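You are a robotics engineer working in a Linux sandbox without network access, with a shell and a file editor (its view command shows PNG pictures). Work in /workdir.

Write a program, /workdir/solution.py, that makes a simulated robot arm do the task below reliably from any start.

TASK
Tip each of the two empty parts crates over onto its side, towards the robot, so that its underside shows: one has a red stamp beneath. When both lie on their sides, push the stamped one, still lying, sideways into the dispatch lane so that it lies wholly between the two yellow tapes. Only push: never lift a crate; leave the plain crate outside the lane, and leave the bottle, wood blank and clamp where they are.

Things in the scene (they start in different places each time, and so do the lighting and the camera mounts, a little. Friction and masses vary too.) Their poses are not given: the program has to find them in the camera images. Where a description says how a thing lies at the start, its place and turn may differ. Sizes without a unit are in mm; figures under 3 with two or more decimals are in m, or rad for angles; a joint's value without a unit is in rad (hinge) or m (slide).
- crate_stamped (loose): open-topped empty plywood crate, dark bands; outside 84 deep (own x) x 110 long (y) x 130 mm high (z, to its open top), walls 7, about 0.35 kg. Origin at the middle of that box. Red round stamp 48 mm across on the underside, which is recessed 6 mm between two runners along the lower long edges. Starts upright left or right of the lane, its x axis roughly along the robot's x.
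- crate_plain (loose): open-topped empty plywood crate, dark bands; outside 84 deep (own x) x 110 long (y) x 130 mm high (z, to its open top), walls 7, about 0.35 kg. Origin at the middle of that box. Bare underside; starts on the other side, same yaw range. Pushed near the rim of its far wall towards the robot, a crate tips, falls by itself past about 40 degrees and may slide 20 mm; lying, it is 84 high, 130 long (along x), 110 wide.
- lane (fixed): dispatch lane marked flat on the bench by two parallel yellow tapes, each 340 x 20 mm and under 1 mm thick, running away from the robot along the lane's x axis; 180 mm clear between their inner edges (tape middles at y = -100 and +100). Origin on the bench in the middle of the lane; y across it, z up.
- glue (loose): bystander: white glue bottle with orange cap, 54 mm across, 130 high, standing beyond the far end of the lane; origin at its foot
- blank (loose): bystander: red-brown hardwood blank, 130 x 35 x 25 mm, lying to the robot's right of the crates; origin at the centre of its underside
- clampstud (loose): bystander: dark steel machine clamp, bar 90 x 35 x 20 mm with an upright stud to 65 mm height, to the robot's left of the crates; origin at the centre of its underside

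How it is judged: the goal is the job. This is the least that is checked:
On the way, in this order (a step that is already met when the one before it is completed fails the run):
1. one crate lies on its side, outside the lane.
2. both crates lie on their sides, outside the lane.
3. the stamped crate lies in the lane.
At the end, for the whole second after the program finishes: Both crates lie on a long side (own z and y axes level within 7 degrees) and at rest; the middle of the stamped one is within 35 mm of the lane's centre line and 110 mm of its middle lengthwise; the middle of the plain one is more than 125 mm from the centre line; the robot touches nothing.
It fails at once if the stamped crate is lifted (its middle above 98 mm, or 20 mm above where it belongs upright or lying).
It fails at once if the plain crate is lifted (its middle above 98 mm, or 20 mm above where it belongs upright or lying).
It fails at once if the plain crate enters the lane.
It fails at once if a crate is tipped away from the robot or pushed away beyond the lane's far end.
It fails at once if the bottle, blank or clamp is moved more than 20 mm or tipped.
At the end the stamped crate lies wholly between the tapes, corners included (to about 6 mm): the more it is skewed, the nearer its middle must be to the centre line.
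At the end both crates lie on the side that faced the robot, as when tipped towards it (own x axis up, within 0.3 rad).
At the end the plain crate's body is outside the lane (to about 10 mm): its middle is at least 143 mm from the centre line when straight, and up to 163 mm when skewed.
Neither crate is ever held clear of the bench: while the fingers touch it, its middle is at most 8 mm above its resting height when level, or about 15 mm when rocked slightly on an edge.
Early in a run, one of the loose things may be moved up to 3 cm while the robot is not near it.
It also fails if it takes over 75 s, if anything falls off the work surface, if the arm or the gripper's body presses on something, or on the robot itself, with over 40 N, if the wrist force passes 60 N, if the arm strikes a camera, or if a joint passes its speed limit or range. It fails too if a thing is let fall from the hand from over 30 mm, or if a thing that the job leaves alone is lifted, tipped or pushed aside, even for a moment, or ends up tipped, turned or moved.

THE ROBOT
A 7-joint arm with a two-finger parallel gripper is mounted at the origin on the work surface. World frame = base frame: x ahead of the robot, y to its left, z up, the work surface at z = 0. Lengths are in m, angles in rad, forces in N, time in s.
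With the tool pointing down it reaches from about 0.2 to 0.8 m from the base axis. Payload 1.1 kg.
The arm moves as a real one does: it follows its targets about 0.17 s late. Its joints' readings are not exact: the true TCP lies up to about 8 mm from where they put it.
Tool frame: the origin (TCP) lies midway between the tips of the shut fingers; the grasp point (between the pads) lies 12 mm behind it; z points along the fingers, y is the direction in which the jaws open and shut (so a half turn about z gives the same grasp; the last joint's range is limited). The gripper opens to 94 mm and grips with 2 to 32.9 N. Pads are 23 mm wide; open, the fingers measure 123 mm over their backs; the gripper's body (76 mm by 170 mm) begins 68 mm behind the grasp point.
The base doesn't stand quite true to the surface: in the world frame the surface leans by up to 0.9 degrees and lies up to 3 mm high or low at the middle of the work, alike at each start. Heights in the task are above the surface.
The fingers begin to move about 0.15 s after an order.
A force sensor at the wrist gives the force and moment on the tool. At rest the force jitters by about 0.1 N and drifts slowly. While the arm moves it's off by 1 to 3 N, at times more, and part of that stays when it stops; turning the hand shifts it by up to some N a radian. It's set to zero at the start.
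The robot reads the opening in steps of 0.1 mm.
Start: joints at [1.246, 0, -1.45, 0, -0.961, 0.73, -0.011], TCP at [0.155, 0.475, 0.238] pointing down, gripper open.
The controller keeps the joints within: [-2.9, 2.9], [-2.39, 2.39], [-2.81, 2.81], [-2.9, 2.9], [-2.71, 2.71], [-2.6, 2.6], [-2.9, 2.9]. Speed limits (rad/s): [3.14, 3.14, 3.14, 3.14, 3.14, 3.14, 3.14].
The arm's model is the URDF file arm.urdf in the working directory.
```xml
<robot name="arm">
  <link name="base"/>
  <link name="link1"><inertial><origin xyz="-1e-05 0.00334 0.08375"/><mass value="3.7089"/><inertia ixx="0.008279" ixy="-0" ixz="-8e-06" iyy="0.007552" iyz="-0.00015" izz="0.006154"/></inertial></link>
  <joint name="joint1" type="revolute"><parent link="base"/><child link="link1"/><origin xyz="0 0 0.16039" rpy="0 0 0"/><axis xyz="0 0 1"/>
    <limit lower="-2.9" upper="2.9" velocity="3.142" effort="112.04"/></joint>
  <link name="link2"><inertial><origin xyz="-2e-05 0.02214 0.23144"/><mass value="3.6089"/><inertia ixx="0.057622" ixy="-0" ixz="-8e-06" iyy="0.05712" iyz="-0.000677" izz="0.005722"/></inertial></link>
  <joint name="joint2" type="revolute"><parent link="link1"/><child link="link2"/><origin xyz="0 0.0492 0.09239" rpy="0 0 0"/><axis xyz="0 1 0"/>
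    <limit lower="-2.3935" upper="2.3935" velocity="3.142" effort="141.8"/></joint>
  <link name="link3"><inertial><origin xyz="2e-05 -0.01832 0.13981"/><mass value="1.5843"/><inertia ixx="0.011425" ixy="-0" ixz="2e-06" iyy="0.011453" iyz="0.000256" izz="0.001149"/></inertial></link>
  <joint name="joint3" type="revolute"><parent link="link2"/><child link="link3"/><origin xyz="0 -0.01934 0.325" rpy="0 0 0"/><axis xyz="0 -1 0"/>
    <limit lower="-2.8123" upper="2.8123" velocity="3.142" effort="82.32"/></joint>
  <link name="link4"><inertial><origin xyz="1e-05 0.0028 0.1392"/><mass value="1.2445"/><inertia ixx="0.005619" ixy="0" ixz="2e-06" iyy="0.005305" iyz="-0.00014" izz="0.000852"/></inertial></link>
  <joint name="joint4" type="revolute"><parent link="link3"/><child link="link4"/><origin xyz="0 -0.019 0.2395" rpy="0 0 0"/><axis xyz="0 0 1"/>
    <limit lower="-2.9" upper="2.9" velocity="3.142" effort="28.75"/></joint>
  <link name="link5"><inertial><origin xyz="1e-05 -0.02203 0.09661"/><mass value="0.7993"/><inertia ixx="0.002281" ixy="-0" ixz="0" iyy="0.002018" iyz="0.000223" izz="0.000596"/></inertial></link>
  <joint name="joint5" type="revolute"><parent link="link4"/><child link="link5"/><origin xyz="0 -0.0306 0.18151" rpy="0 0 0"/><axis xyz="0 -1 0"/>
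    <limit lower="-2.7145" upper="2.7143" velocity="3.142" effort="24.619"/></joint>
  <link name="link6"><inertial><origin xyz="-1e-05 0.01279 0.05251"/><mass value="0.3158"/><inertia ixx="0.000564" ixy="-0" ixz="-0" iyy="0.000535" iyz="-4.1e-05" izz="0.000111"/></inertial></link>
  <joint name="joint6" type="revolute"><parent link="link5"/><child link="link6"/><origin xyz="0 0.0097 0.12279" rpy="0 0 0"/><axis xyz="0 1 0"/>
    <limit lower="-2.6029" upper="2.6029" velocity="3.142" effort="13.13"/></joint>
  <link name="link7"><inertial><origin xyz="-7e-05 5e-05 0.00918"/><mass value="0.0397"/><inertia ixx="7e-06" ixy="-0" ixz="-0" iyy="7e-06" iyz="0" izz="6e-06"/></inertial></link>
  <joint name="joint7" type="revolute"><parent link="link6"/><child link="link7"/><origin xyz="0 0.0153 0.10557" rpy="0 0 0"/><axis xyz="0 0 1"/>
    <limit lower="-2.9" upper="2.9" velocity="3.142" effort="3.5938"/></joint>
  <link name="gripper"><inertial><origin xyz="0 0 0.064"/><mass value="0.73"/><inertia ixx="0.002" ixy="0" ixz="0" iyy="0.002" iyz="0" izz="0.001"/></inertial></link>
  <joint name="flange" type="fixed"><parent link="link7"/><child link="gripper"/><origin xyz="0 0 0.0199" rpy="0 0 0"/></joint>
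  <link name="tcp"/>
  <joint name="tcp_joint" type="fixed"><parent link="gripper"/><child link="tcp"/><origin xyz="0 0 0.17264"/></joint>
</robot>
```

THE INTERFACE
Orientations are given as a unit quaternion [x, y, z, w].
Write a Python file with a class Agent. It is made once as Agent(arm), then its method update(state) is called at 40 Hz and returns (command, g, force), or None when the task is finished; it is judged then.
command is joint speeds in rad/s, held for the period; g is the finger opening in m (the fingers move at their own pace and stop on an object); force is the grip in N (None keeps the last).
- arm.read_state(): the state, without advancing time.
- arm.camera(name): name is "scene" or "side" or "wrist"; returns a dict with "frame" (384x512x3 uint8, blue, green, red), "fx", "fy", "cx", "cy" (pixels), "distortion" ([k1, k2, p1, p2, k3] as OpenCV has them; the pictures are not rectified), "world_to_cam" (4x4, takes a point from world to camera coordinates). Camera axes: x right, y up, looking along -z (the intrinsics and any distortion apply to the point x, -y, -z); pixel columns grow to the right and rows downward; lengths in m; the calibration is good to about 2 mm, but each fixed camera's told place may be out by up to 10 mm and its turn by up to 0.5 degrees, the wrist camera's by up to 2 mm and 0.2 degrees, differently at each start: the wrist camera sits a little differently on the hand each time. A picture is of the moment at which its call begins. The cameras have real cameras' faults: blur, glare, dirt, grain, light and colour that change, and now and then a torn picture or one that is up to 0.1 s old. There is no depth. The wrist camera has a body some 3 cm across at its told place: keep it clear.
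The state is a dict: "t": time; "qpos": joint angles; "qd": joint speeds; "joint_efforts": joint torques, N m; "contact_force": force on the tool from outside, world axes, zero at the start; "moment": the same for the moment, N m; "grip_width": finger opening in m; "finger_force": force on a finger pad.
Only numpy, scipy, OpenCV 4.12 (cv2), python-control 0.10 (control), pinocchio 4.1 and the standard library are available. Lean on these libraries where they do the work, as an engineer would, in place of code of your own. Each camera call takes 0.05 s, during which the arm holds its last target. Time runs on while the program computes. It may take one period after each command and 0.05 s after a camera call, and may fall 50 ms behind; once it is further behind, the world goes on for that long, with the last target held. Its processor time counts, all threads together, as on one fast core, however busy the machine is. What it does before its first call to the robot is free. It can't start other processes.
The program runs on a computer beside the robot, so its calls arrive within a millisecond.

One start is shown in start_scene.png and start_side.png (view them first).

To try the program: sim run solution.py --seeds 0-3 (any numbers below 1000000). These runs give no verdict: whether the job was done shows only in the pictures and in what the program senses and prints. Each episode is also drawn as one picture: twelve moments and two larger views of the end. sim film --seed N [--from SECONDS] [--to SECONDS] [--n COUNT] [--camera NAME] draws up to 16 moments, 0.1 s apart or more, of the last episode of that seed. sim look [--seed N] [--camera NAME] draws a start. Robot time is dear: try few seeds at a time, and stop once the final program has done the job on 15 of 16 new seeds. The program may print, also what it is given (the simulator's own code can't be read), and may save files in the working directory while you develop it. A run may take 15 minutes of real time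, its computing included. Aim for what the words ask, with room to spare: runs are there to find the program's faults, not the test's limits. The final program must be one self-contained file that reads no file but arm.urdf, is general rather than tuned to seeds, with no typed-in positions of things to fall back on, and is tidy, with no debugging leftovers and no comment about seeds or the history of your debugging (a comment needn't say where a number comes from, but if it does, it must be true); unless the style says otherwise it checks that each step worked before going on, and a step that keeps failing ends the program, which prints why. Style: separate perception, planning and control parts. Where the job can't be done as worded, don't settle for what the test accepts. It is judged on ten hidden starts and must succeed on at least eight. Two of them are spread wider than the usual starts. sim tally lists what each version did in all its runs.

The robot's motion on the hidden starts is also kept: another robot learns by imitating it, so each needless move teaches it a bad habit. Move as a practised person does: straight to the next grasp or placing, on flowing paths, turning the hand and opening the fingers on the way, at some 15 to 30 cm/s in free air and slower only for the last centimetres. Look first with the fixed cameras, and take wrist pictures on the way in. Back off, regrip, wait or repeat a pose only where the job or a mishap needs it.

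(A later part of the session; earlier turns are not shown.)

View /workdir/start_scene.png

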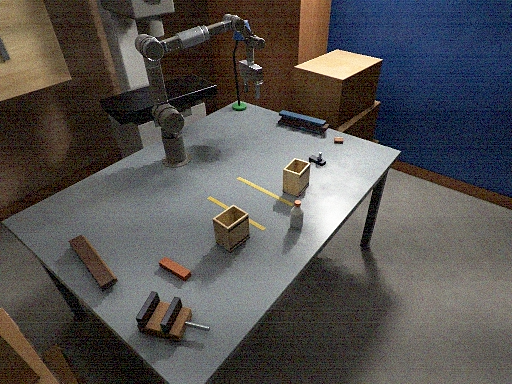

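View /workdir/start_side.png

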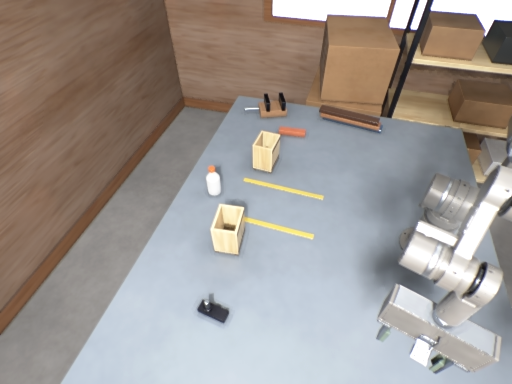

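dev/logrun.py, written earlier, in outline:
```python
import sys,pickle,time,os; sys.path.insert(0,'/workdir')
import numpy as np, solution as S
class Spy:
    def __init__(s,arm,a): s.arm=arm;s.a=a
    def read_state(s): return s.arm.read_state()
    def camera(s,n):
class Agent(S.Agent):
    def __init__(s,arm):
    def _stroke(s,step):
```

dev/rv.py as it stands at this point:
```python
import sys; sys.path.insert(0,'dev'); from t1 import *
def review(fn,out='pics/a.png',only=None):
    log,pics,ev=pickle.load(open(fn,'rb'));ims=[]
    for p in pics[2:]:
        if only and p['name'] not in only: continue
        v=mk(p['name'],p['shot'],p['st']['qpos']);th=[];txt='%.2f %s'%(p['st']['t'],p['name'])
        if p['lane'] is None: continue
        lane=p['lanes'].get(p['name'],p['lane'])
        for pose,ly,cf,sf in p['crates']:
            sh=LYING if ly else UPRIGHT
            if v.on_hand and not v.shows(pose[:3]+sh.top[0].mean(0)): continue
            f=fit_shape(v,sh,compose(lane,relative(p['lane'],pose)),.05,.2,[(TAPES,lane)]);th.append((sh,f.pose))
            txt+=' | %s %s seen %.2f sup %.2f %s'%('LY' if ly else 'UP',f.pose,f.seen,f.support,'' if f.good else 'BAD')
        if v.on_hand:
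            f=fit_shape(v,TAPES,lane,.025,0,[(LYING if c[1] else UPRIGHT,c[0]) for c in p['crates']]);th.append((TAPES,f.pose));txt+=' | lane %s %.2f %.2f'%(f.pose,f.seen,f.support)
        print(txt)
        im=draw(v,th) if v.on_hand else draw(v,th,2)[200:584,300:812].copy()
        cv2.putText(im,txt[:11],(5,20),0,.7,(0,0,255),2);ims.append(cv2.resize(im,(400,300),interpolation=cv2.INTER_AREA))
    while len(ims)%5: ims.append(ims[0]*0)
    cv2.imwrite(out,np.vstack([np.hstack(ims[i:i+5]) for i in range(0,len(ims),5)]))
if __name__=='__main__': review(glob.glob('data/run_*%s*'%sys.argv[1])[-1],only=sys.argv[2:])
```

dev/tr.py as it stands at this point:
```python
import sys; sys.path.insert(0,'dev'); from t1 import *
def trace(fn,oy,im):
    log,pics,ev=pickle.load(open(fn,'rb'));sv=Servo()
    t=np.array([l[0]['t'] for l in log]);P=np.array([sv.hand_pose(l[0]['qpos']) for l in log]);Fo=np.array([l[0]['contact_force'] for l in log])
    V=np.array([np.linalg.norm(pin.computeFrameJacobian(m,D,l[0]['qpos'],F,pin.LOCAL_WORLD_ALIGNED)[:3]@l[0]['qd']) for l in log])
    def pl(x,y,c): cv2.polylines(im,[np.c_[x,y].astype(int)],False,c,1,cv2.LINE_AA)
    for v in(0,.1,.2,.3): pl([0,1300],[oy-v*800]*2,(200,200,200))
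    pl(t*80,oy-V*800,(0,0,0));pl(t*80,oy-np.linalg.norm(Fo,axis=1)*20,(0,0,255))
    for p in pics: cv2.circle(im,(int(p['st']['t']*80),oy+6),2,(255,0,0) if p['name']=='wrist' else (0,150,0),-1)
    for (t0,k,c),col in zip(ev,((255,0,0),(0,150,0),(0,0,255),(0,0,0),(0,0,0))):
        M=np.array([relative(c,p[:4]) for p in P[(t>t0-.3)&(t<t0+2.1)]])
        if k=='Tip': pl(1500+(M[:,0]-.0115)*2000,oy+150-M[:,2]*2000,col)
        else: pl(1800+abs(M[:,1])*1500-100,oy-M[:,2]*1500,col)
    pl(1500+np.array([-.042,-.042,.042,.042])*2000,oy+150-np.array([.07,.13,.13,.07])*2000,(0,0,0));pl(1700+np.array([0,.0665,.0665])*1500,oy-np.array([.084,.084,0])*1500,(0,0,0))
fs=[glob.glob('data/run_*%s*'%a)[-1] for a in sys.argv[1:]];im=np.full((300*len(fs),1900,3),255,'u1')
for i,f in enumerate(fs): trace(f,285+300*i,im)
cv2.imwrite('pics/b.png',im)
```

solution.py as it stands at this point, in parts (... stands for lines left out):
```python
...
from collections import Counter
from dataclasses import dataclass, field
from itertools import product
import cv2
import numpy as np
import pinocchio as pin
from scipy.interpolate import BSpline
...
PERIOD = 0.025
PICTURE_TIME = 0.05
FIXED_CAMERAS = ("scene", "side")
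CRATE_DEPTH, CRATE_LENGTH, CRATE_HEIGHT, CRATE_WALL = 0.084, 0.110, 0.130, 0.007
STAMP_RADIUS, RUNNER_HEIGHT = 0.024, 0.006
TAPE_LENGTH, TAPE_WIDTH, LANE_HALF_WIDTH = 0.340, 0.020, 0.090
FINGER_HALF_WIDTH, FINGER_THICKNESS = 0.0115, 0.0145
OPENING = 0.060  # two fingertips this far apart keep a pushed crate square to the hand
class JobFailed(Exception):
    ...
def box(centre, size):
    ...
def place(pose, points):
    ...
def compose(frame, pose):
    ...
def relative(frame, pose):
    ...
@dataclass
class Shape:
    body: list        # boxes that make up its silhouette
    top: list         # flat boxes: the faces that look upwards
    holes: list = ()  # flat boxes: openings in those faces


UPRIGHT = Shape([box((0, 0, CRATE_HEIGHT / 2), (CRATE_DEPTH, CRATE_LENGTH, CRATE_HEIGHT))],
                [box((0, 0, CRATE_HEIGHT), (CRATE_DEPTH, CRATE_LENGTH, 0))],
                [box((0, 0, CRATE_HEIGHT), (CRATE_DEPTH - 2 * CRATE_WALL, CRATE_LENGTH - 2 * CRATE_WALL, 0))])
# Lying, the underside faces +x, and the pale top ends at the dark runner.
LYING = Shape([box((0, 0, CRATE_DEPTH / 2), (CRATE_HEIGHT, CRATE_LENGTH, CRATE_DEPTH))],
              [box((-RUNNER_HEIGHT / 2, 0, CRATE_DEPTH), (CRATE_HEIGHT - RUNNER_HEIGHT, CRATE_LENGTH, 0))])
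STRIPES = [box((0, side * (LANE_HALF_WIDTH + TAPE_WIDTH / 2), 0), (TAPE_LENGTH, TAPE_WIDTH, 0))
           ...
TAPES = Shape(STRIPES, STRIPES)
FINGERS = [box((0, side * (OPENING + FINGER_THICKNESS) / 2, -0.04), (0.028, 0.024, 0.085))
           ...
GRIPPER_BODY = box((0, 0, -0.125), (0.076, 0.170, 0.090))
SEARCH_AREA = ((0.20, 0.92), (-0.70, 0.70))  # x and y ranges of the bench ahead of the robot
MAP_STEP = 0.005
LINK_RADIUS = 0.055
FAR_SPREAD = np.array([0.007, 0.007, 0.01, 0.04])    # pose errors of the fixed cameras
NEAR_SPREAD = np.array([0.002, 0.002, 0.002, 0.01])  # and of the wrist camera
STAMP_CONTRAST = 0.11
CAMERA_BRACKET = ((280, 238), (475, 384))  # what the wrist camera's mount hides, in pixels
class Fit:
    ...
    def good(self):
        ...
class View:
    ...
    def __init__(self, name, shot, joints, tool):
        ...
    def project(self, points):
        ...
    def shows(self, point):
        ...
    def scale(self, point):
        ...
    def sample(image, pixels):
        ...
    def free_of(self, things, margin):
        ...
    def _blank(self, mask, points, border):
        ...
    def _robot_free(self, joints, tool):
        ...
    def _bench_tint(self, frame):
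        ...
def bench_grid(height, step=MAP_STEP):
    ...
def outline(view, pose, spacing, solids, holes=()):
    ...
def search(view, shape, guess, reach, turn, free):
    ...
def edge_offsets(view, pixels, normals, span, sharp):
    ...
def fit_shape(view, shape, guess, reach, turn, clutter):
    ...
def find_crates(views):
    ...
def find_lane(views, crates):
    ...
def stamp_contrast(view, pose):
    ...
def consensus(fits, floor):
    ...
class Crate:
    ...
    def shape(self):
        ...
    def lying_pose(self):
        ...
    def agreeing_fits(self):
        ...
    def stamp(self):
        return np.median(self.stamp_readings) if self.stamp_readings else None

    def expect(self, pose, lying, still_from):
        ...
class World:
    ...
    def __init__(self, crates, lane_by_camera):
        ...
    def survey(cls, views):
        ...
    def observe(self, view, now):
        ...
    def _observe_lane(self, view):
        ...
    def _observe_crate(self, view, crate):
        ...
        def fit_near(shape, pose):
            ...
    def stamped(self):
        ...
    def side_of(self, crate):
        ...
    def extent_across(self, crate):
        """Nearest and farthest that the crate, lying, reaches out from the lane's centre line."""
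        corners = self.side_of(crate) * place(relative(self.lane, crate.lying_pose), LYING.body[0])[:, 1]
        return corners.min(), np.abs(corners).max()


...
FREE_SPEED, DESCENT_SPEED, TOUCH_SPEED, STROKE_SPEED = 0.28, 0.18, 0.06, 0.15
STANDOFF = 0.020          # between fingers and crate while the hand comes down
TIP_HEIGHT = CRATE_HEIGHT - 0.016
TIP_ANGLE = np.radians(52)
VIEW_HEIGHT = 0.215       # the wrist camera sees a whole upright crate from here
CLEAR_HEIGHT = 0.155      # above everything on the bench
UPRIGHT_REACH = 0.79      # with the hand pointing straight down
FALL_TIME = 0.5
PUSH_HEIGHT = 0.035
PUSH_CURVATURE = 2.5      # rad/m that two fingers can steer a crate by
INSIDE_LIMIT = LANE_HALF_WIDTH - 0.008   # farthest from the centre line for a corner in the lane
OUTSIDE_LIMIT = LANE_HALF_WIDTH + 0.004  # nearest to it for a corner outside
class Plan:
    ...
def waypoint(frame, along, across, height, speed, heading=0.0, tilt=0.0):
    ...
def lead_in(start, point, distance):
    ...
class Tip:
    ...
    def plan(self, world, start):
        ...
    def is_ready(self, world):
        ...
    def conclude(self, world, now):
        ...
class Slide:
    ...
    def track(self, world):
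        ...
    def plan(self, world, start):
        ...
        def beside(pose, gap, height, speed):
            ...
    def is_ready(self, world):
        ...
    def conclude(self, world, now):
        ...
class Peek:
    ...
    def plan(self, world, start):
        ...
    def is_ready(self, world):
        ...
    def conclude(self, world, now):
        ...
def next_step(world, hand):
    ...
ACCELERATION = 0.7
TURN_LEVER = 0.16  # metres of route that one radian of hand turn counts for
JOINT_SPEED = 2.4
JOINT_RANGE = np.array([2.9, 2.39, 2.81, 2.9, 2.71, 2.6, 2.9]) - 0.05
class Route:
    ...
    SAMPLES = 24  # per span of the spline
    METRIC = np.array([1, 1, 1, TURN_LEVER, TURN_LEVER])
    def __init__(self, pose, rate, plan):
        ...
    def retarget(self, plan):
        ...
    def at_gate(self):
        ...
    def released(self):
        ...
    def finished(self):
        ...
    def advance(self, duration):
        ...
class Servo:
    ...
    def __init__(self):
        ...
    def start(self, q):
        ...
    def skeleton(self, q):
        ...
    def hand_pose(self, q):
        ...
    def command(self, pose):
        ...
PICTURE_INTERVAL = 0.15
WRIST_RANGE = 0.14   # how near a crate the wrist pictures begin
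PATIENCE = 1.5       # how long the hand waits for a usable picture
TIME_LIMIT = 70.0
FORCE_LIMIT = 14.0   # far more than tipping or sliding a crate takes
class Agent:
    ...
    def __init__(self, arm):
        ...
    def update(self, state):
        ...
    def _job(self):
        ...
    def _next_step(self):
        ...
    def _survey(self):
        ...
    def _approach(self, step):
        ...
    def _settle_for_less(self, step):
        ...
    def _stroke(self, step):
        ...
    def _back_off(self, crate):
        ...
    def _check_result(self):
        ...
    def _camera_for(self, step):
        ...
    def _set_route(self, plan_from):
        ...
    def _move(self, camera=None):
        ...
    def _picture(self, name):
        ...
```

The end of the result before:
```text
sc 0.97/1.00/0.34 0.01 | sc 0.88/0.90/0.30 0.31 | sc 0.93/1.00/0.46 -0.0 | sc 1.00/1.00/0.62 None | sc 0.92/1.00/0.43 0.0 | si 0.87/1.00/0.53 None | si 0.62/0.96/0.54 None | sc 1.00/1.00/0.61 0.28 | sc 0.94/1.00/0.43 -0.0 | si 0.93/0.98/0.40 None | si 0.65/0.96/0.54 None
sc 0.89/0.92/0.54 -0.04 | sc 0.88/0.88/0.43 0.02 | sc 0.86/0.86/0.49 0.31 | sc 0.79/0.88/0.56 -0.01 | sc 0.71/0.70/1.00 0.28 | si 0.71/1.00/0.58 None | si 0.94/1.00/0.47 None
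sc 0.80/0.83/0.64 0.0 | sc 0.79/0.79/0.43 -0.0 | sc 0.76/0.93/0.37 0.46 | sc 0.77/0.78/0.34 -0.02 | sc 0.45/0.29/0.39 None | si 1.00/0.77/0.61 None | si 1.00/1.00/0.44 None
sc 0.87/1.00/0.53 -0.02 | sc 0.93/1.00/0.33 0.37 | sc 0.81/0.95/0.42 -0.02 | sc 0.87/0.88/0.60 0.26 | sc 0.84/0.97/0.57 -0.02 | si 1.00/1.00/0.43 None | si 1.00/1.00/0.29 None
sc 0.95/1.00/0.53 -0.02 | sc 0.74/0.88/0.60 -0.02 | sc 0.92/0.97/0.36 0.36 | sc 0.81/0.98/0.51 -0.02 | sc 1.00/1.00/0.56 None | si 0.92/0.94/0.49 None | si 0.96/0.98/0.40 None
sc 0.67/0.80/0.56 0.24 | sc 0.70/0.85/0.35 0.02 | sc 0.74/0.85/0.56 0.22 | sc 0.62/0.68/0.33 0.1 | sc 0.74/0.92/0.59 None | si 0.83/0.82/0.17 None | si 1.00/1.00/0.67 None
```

```bash
cd /workdir; python3 - <<'E'
s=open('solution.py').read()
def rep(a,b):
    global s
    assert s.count(a)==1,a
    s=s.replace(a,b)
def between(a,b,new):
    global s
    i=s.index(a);j=s.index(b,i);s=s[:i]+new+s[j:]
between("UPRIGHT = Shape","STRIPES =",'''# The shapes leave out the dark runners, which hardly show against the bench.
# A lying crate's underside faces its +x.
PALE_HEIGHT = CRATE_HEIGHT - RUNNER_HEIGHT
UPRIGHT = Shape([box((0, 0, CRATE_HEIGHT - PALE_HEIGHT / 2), (CRATE_DEPTH, CRATE_LENGTH, PALE_HEIGHT))],
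                [box((0, 0, CRATE_HEIGHT), (CRATE_DEPTH, CRATE_LENGTH, 0))],
                [box((0, 0, CRATE_HEIGHT), (CRATE_DEPTH - 2 * CRATE_WALL, CRATE_LENGTH - 2 * CRATE_WALL, 0))])
LYING = Shape([box((-RUNNER_HEIGHT / 2, 0, CRATE_DEPTH / 2), (PALE_HEIGHT, CRATE_LENGTH, CRATE_DEPTH))],
              [box((-RUNNER_HEIGHT / 2, 0, CRATE_DEPTH), (PALE_HEIGHT, CRATE_LENGTH, 0))])
FOOTPRINT = box((0, 0, 0), (CRATE_HEIGHT, CRATE_LENGTH, 0))  # of a lying crate
''')
rep("crate.lying_pose), LYING.body[0])","crate.lying_pose), FOOTPRINT)")
rep("return np.median(self.stamp_readings) if self.stamp_readings else None","return max(self.stamp_readings, default=None)")
open('solution.py','w').write(s)
E
python3 dev/neg.py | cut -c1-90
cat > dev/fa.py <<'E'
import sys; sys.path.insert(0,'/workdir/dev')
import logrun as L, numpy as np; S=L.S
sc=S.stamp_contrast; S.stamp_contrast=lambda v,p: sc(v,p) if v.on_hand and PEEK else None
PEEK=False; A=S.TIP_ANGLE; S.TIP_ANGLE=np.radians(22)
class Agent(L.Agent):
    def _approach(s,step):
        global PEEK
        PEEK|=isinstance(step,S.Peek); print('%.2f approach'%s.state['t'],type(step).__name__,s.world.crates.index(step.crate))
        return (yield from super()._approach(step))
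    def _stroke(s,step):
        yield from super()._stroke(step); S.TIP_ANGLE=A
E
cat > dev/fb.py <<'E'
import sys; sys.path.insert(0,'/workdir/dev')
import logrun as L, numpy as np; S=L.S
ex=S.World.extent_across
def fake(w,c):
    a,b=ex(w,c); return a-(.06 if (c.lying or c.pose[1]<w.lane[1]) else 0)-(.03 if c.lying else 0),b
S.World.extent_across=fake
class Agent(L.Agent):
    def _approach(s,step):
        print('%.2f approach'%s.state['t'],type(step).__name__,getattr(step,'inwards',''),s.world.crates.index(step.crate))
        return (yield from super()._approach(step))
E
cat > dev/fc.py <<'E'
import sys; sys.path.insert(0,'/workdir/dev')
import logrun as L, numpy as np; S=L.S
G=S.STANDOFF; S.STANDOFF=-0.014
class Agent(L.Agent):
    def _approach(s,step):
        print('%.2f approach'%s.state['t'],type(step).__name__,s.world.crates.index(step.crate))
        return (yield from super()._approach(step))
    def _stroke(s,step):
        yield from super()._stroke(step); S.STANDOFF=G
E
sim run dev/fa.py --seeds 6; sim run dev/fb.py --seeds 5; sim run dev/fc.py --seeds 7
```

```text
215609_732 up [0.94 0.95 0.9  0.88] false lying [0.6  0.56 0.36 0.34] lane [1. 1.] | ly 0.
215708_085 up [0.85 0.86 0.9  0.96] false lying [0.46 0.6  0.34 0.39] lane [1. 1.] | ly 0.
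215709_975 up [0.89 0.81 0.77 1.  ] false lying [0.44 0.54 0.51 0.32] lane [1. 1.] | ly 0.
215724_848 up [0.94 1.   0.92 0.91] false lying [0.52 0.64 0.29 0.36] lane [1. 1.] | ly 1.
215726_809 up [0.81 0.76 0.9  1.  ] false lying [0.47 0.55 0.52 0.44] lane [1. 1.] | ly 0.
215727_884 up [0.89 0.94 1.   0.88] false lying [0.53 0.5  0.37 0.32] lane [1. 1.] | ly 0.
seed 6: ran (23.21 s, 0.08 s of it while the program computed)
  peaks (forces smoothed over 0.04 s; joint_speed as a share of its limit): {'wrist_N': 6.25, 'joint_speed': 0.69}
  printed:
    0.10 approach Tip 0
    2.58 Tip pose [ 0.558  0.168 -0.006 -0.09 ] in lane [ 0.129  0.215 -0.006 -0.069] fits 3 3
    3.91 approach Tip 1
    4.61 approach Tip 0
    6.16 Tip pose [ 0.557  0.169 -0.007 -0.09 ] in lane [ 0.129  0.216 -0.005 -0.072] fits 2 2
    7.96 approach Tip 1
    10.13 Tip pose [ 0.537 -0.27  -0.002  0.121] in lane [ 0.117 -0.223  0.001  0.139] fits 3 3
    11.93 approach Slide 1
    13.71 approach Peek 1
    15.43 approach Peek 0
    17.01 approach Slide 0
    18.63 Slide pose [ 0.448  0.178 -0.008 -0.099] in lane [ 0.02   0.223 -0.006 -0.081] fits 3 3
    Done: the stamped crate lies in the lane and the plain one outside it.
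    lane [ 0.425 -0.045 -0.002 -0.018] 21 pics 31
      end [ 0.002  0.012 -0.006  0.043] True stamp [0.405 0.31  0.382]
      end [ 0.009 -0.238 -0.     0.14 ] True stamp [-0.003]
    /workdir/data/run_215978_177.pkl
seed 6 drawn, picture: /workdir/pics/film_12_6.png
1 run
seed 5: ran (19.89 s, 0.14 s of it while the program computed)
  peaks (forces smoothed over 0.04 s; joint_speed as a share of its limit): {'wrist_N': 6.52, 'joint_speed': 0.69}
  printed:
    0.10 approach Tip  1
    3.02 Tip pose [ 0.66   0.136 -0.005 -0.212] in lane [ 0.087  0.205 -0.006 -0.18 ] fits 3 3
    4.82 approach Slide False 0
    6.82 Slide pose [ 0.648 -0.259 -0.002 -0.134] in lane [ 0.087 -0.19  -0.003 -0.106] fits 2 2
    9.09 approach Tip  0
    10.74 Tip pose [ 0.642 -0.311 -0.002 -0.035] in lane [ 0.083 -0.241 -0.003 -0.008] fits 3 3
    12.57 approach Slide True 1
    13.12 approach Slide False 0
    13.27 approach Slide True 1
    15.29 Slide pose [ 0.55   0.156 -0.008 -0.213] in lane [-0.022  0.223 -0.002 -0.184] fits 3 3
    Done: the stamped crate lies in the lane and the plain one outside it.
    lane [ 0.565 -0.067 -0.005 -0.029] 11 pics 20
      end [-0.023 -0.236  0.01   0.001] True stamp [-0.085  0.01 ]
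      end [-0.04   0.007 -0.002 -0.001] True stamp [0.244 0.284 0.35 ]
    /workdir/data/run_215998_884.pkl
seed 5 drawn, picture: /workdir/pics/film_13_5.png
1 run
seed 7: ran (16.6 s, 0.1 s of it while the program computed)
  peaks (forces smoothed over 0.04 s; joint_speed as a share of its limit): {'wrist_N': 31.3, 'joint_speed': 0.6}
  printed:
    0.10 approach Tip 1
    2.50 Tip pose [ 0.606  0.29  -0.008 -0.117] in lane [ 0.096  0.225 -0.007 -0.083] fits 4 3
    The hand met something solid; backing off.
    3.83 approach Tip 1
    4.70 Tip pose [ 0.61   0.29  -0.008 -0.121] in lane [ 0.1    0.226 -0.005 -0.087] fits 4 3
    6.50 approach Tip 0
    8.72 Tip pose [ 0.619 -0.146 -0.002  0.099] in lane [ 0.123 -0.209  0.005  0.131] fits 4 3
    10.47 approach Slide 0
    12.03 Slide pose [ 0.508 -0.157 -0.004  0.095] in lane [ 0.012 -0.225  0.003  0.127] fits 4 3
    Done: the stamped crate lies in the lane and the plain one outside it.
    lane [ 0.503  0.068 -0.007 -0.031] 19 pics 24
      end [-0.004 -0.002  0.003 -0.025] True stamp [0.322 0.305]
      end [-0.01   0.237 -0.001 -0.093] True stamp [0.002 0.002 0.003]
    /workdir/data/run_216019_777.pkl
seed 7 drawn, picture: /workdir/pics/film_14_7.png
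1 run
```

View /workdir/pics/film_13_5.png

```bash
cd /workdir; python3 dev/rv.py 215978 | cut -c1-170 | tail -22; python3 dev/tr.py 215998 216019
```

View /workdir/pics/a.png

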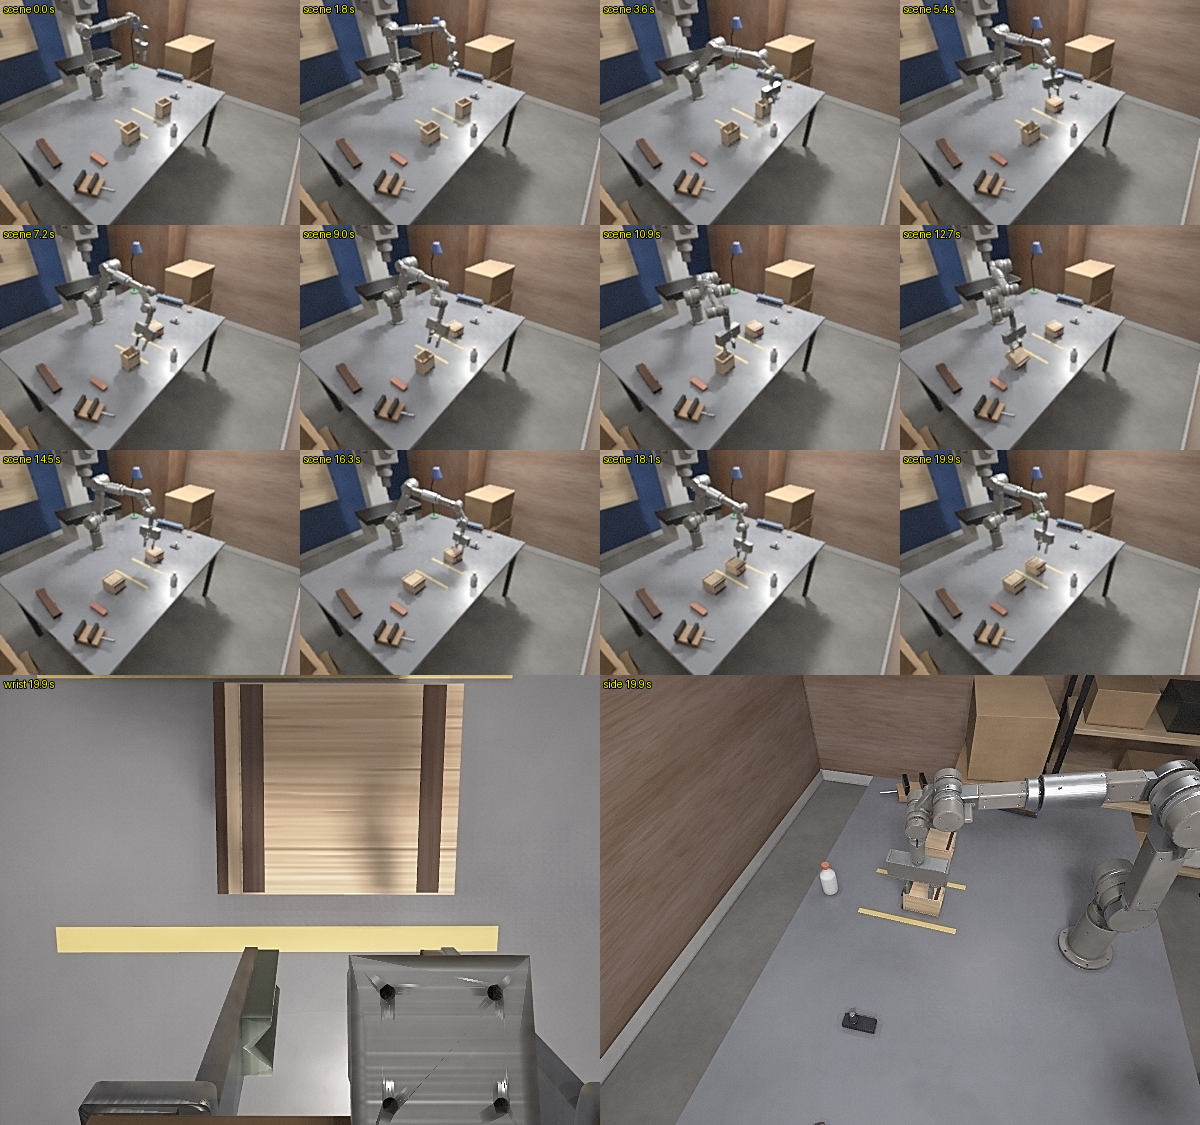

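```text
5.33 wrist | UP [ 0.5612  0.2092 -0.0089 -0.0947] seen 0.60 sup 0.64 BAD | lane [ 0.4152 -0.0373 -0.0012 -0.0266] 0.52 0.66
5.48 wrist | UP [ 0.5532  0.1165 -0.0063 -0.0873] seen 0.59 sup 0.52 BAD | lane [ 0.4247 -0.0453 -0.0015 -0.0179] 0.45 1.00
5.63 wrist | UP [ 0.5535  0.1262 -0.0084 -0.0895] seen 0.51 sup 0.47 BAD | lane [ 0.4248 -0.0452 -0.0018 -0.0184] 0.36 1.00
5.78 wrist | UP [ 0.5548  0.1385 -0.0064 -0.0896] seen 0.44 sup 0.65 BAD | lane [ 0.4249 -0.045  -0.0014 -0.0173] 0.18 1.00
5.93 wrist | UP [ 0.5573  0.1686 -0.0066 -0.087 ] seen 0.58 sup 1.00  | lane [ 0.4246 -0.045  -0.0027 -0.0204] 0.15 1.00
6.08 wrist | UP [ 0.5573  0.169  -0.0069 -0.0932] seen 0.38 sup 1.00  | lane [ 0.4251 -0.0451 -0.0022 -0.0164] 0.11 1.00
8.48 scene | LY [ 0.4379  0.1843 -0.0052 -0.0819] seen 0.75 sup 0.92  | UP [ 0.5304 -0.2667  0.0015  0.1917] seen 0.84 sup 0.81 
9.53 wrist | UP [ 0.537  -0.2694 -0.0019  0.1224] seen 0.42 sup 0.94  | lane [ 0.4255 -0.0449 -0.0043 -0.0172] 0.90 1.00
9.68 wrist | UP [ 0.5375 -0.2706 -0.0013  0.121 ] seen 0.67 sup 0.96  | lane [ 0.4257 -0.0444 -0.0047 -0.0171] 0.73 1.00
9.83 wrist | UP [ 0.5376 -0.2701 -0.0017  0.121 ] seen 0.68 sup 1.00  | lane [ 0.4259 -0.0441 -0.0047 -0.0167] 0.73 1.00
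12.43 scene | LY [ 0.4421  0.1807 -0.0042 -0.0593] seen 1.00 sup 0.92  | LY [ 0.4136 -0.2554  0.0009 -0.0193] seen 0.67 sup 0.49 BAD
12.58 side | LY [ 0.453   0.1802 -0.0042 -0.1046] seen 0.71 sup 1.00  | LY [ 0.4322 -0.2822  0.0009  0.1299] seen 0.87 sup 1.00 
12.73 wrist | LY [ 0.4301 -0.2833 -0.0026  0.1221] seen 0.73 sup 0.84  | lane [ 0.44   -0.0431 -0.0048 -0.0176] 0.32 0.96
12.88 wrist | LY [ 0.4301 -0.2832 -0.0025  0.1231] seen 0.77 sup 0.92  | lane [ 0.4254 -0.043  -0.004  -0.0154] 0.30 1.00
13.03 wrist | LY [ 0.4301 -0.2832 -0.0024  0.1227] seen 0.83 sup 0.90  | lane [ 0.4253 -0.0429 -0.0036 -0.0142] 0.25 1.00
13.66 scene | LY [ 0.4433  0.1787 -0.0029 -0.0507] seen 1.00 sup 0.96  | LY [ 0.4138 -0.2557  0.0013  0.0738] seen 0.52 sup 0.74 
15.23 side | LY [ 0.4528  0.1806 -0.0029 -0.1038] seen 0.71 sup 1.00  | LY [ 0.4322 -0.2819  0.0013  0.1164] seen 0.89 sup 1.00 
15.38 wrist | LY [ 0.4302 -0.2845 -0.0034  0.1211] seen 0.50 sup 0.94  | lane [ 0.4182 -0.0419 -0.0103 -0.0161] 0.44 1.00
16.96 wrist | LY [ 0.4498  0.1779 -0.0068 -0.0993] seen 0.78 sup 0.89  | lane [ 0.41   -0.0451 -0.0018 -0.0176] 0.54 0.96
17.11 wrist | LY [ 0.4484  0.1788 -0.0085 -0.0975] seen 0.84 sup 0.85  | lane [ 0.4248 -0.0456 -0.0026 -0.0171] 0.42 1.00
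17.26 wrist | LY [ 0.448   0.1779 -0.0088 -0.1006] seen 0.66 sup 0.90  | lane [ 0.425  -0.0444  0.0009 -0.018 ] 0.29 1.00
21.43 scene | LY [ 0.424  -0.0337 -0.006   0.0481] seen 0.61 sup 0.79  | LY [ 0.418  -0.256  -0.0002  0.0465] seen 0.86 sup 0.50 BAD
```

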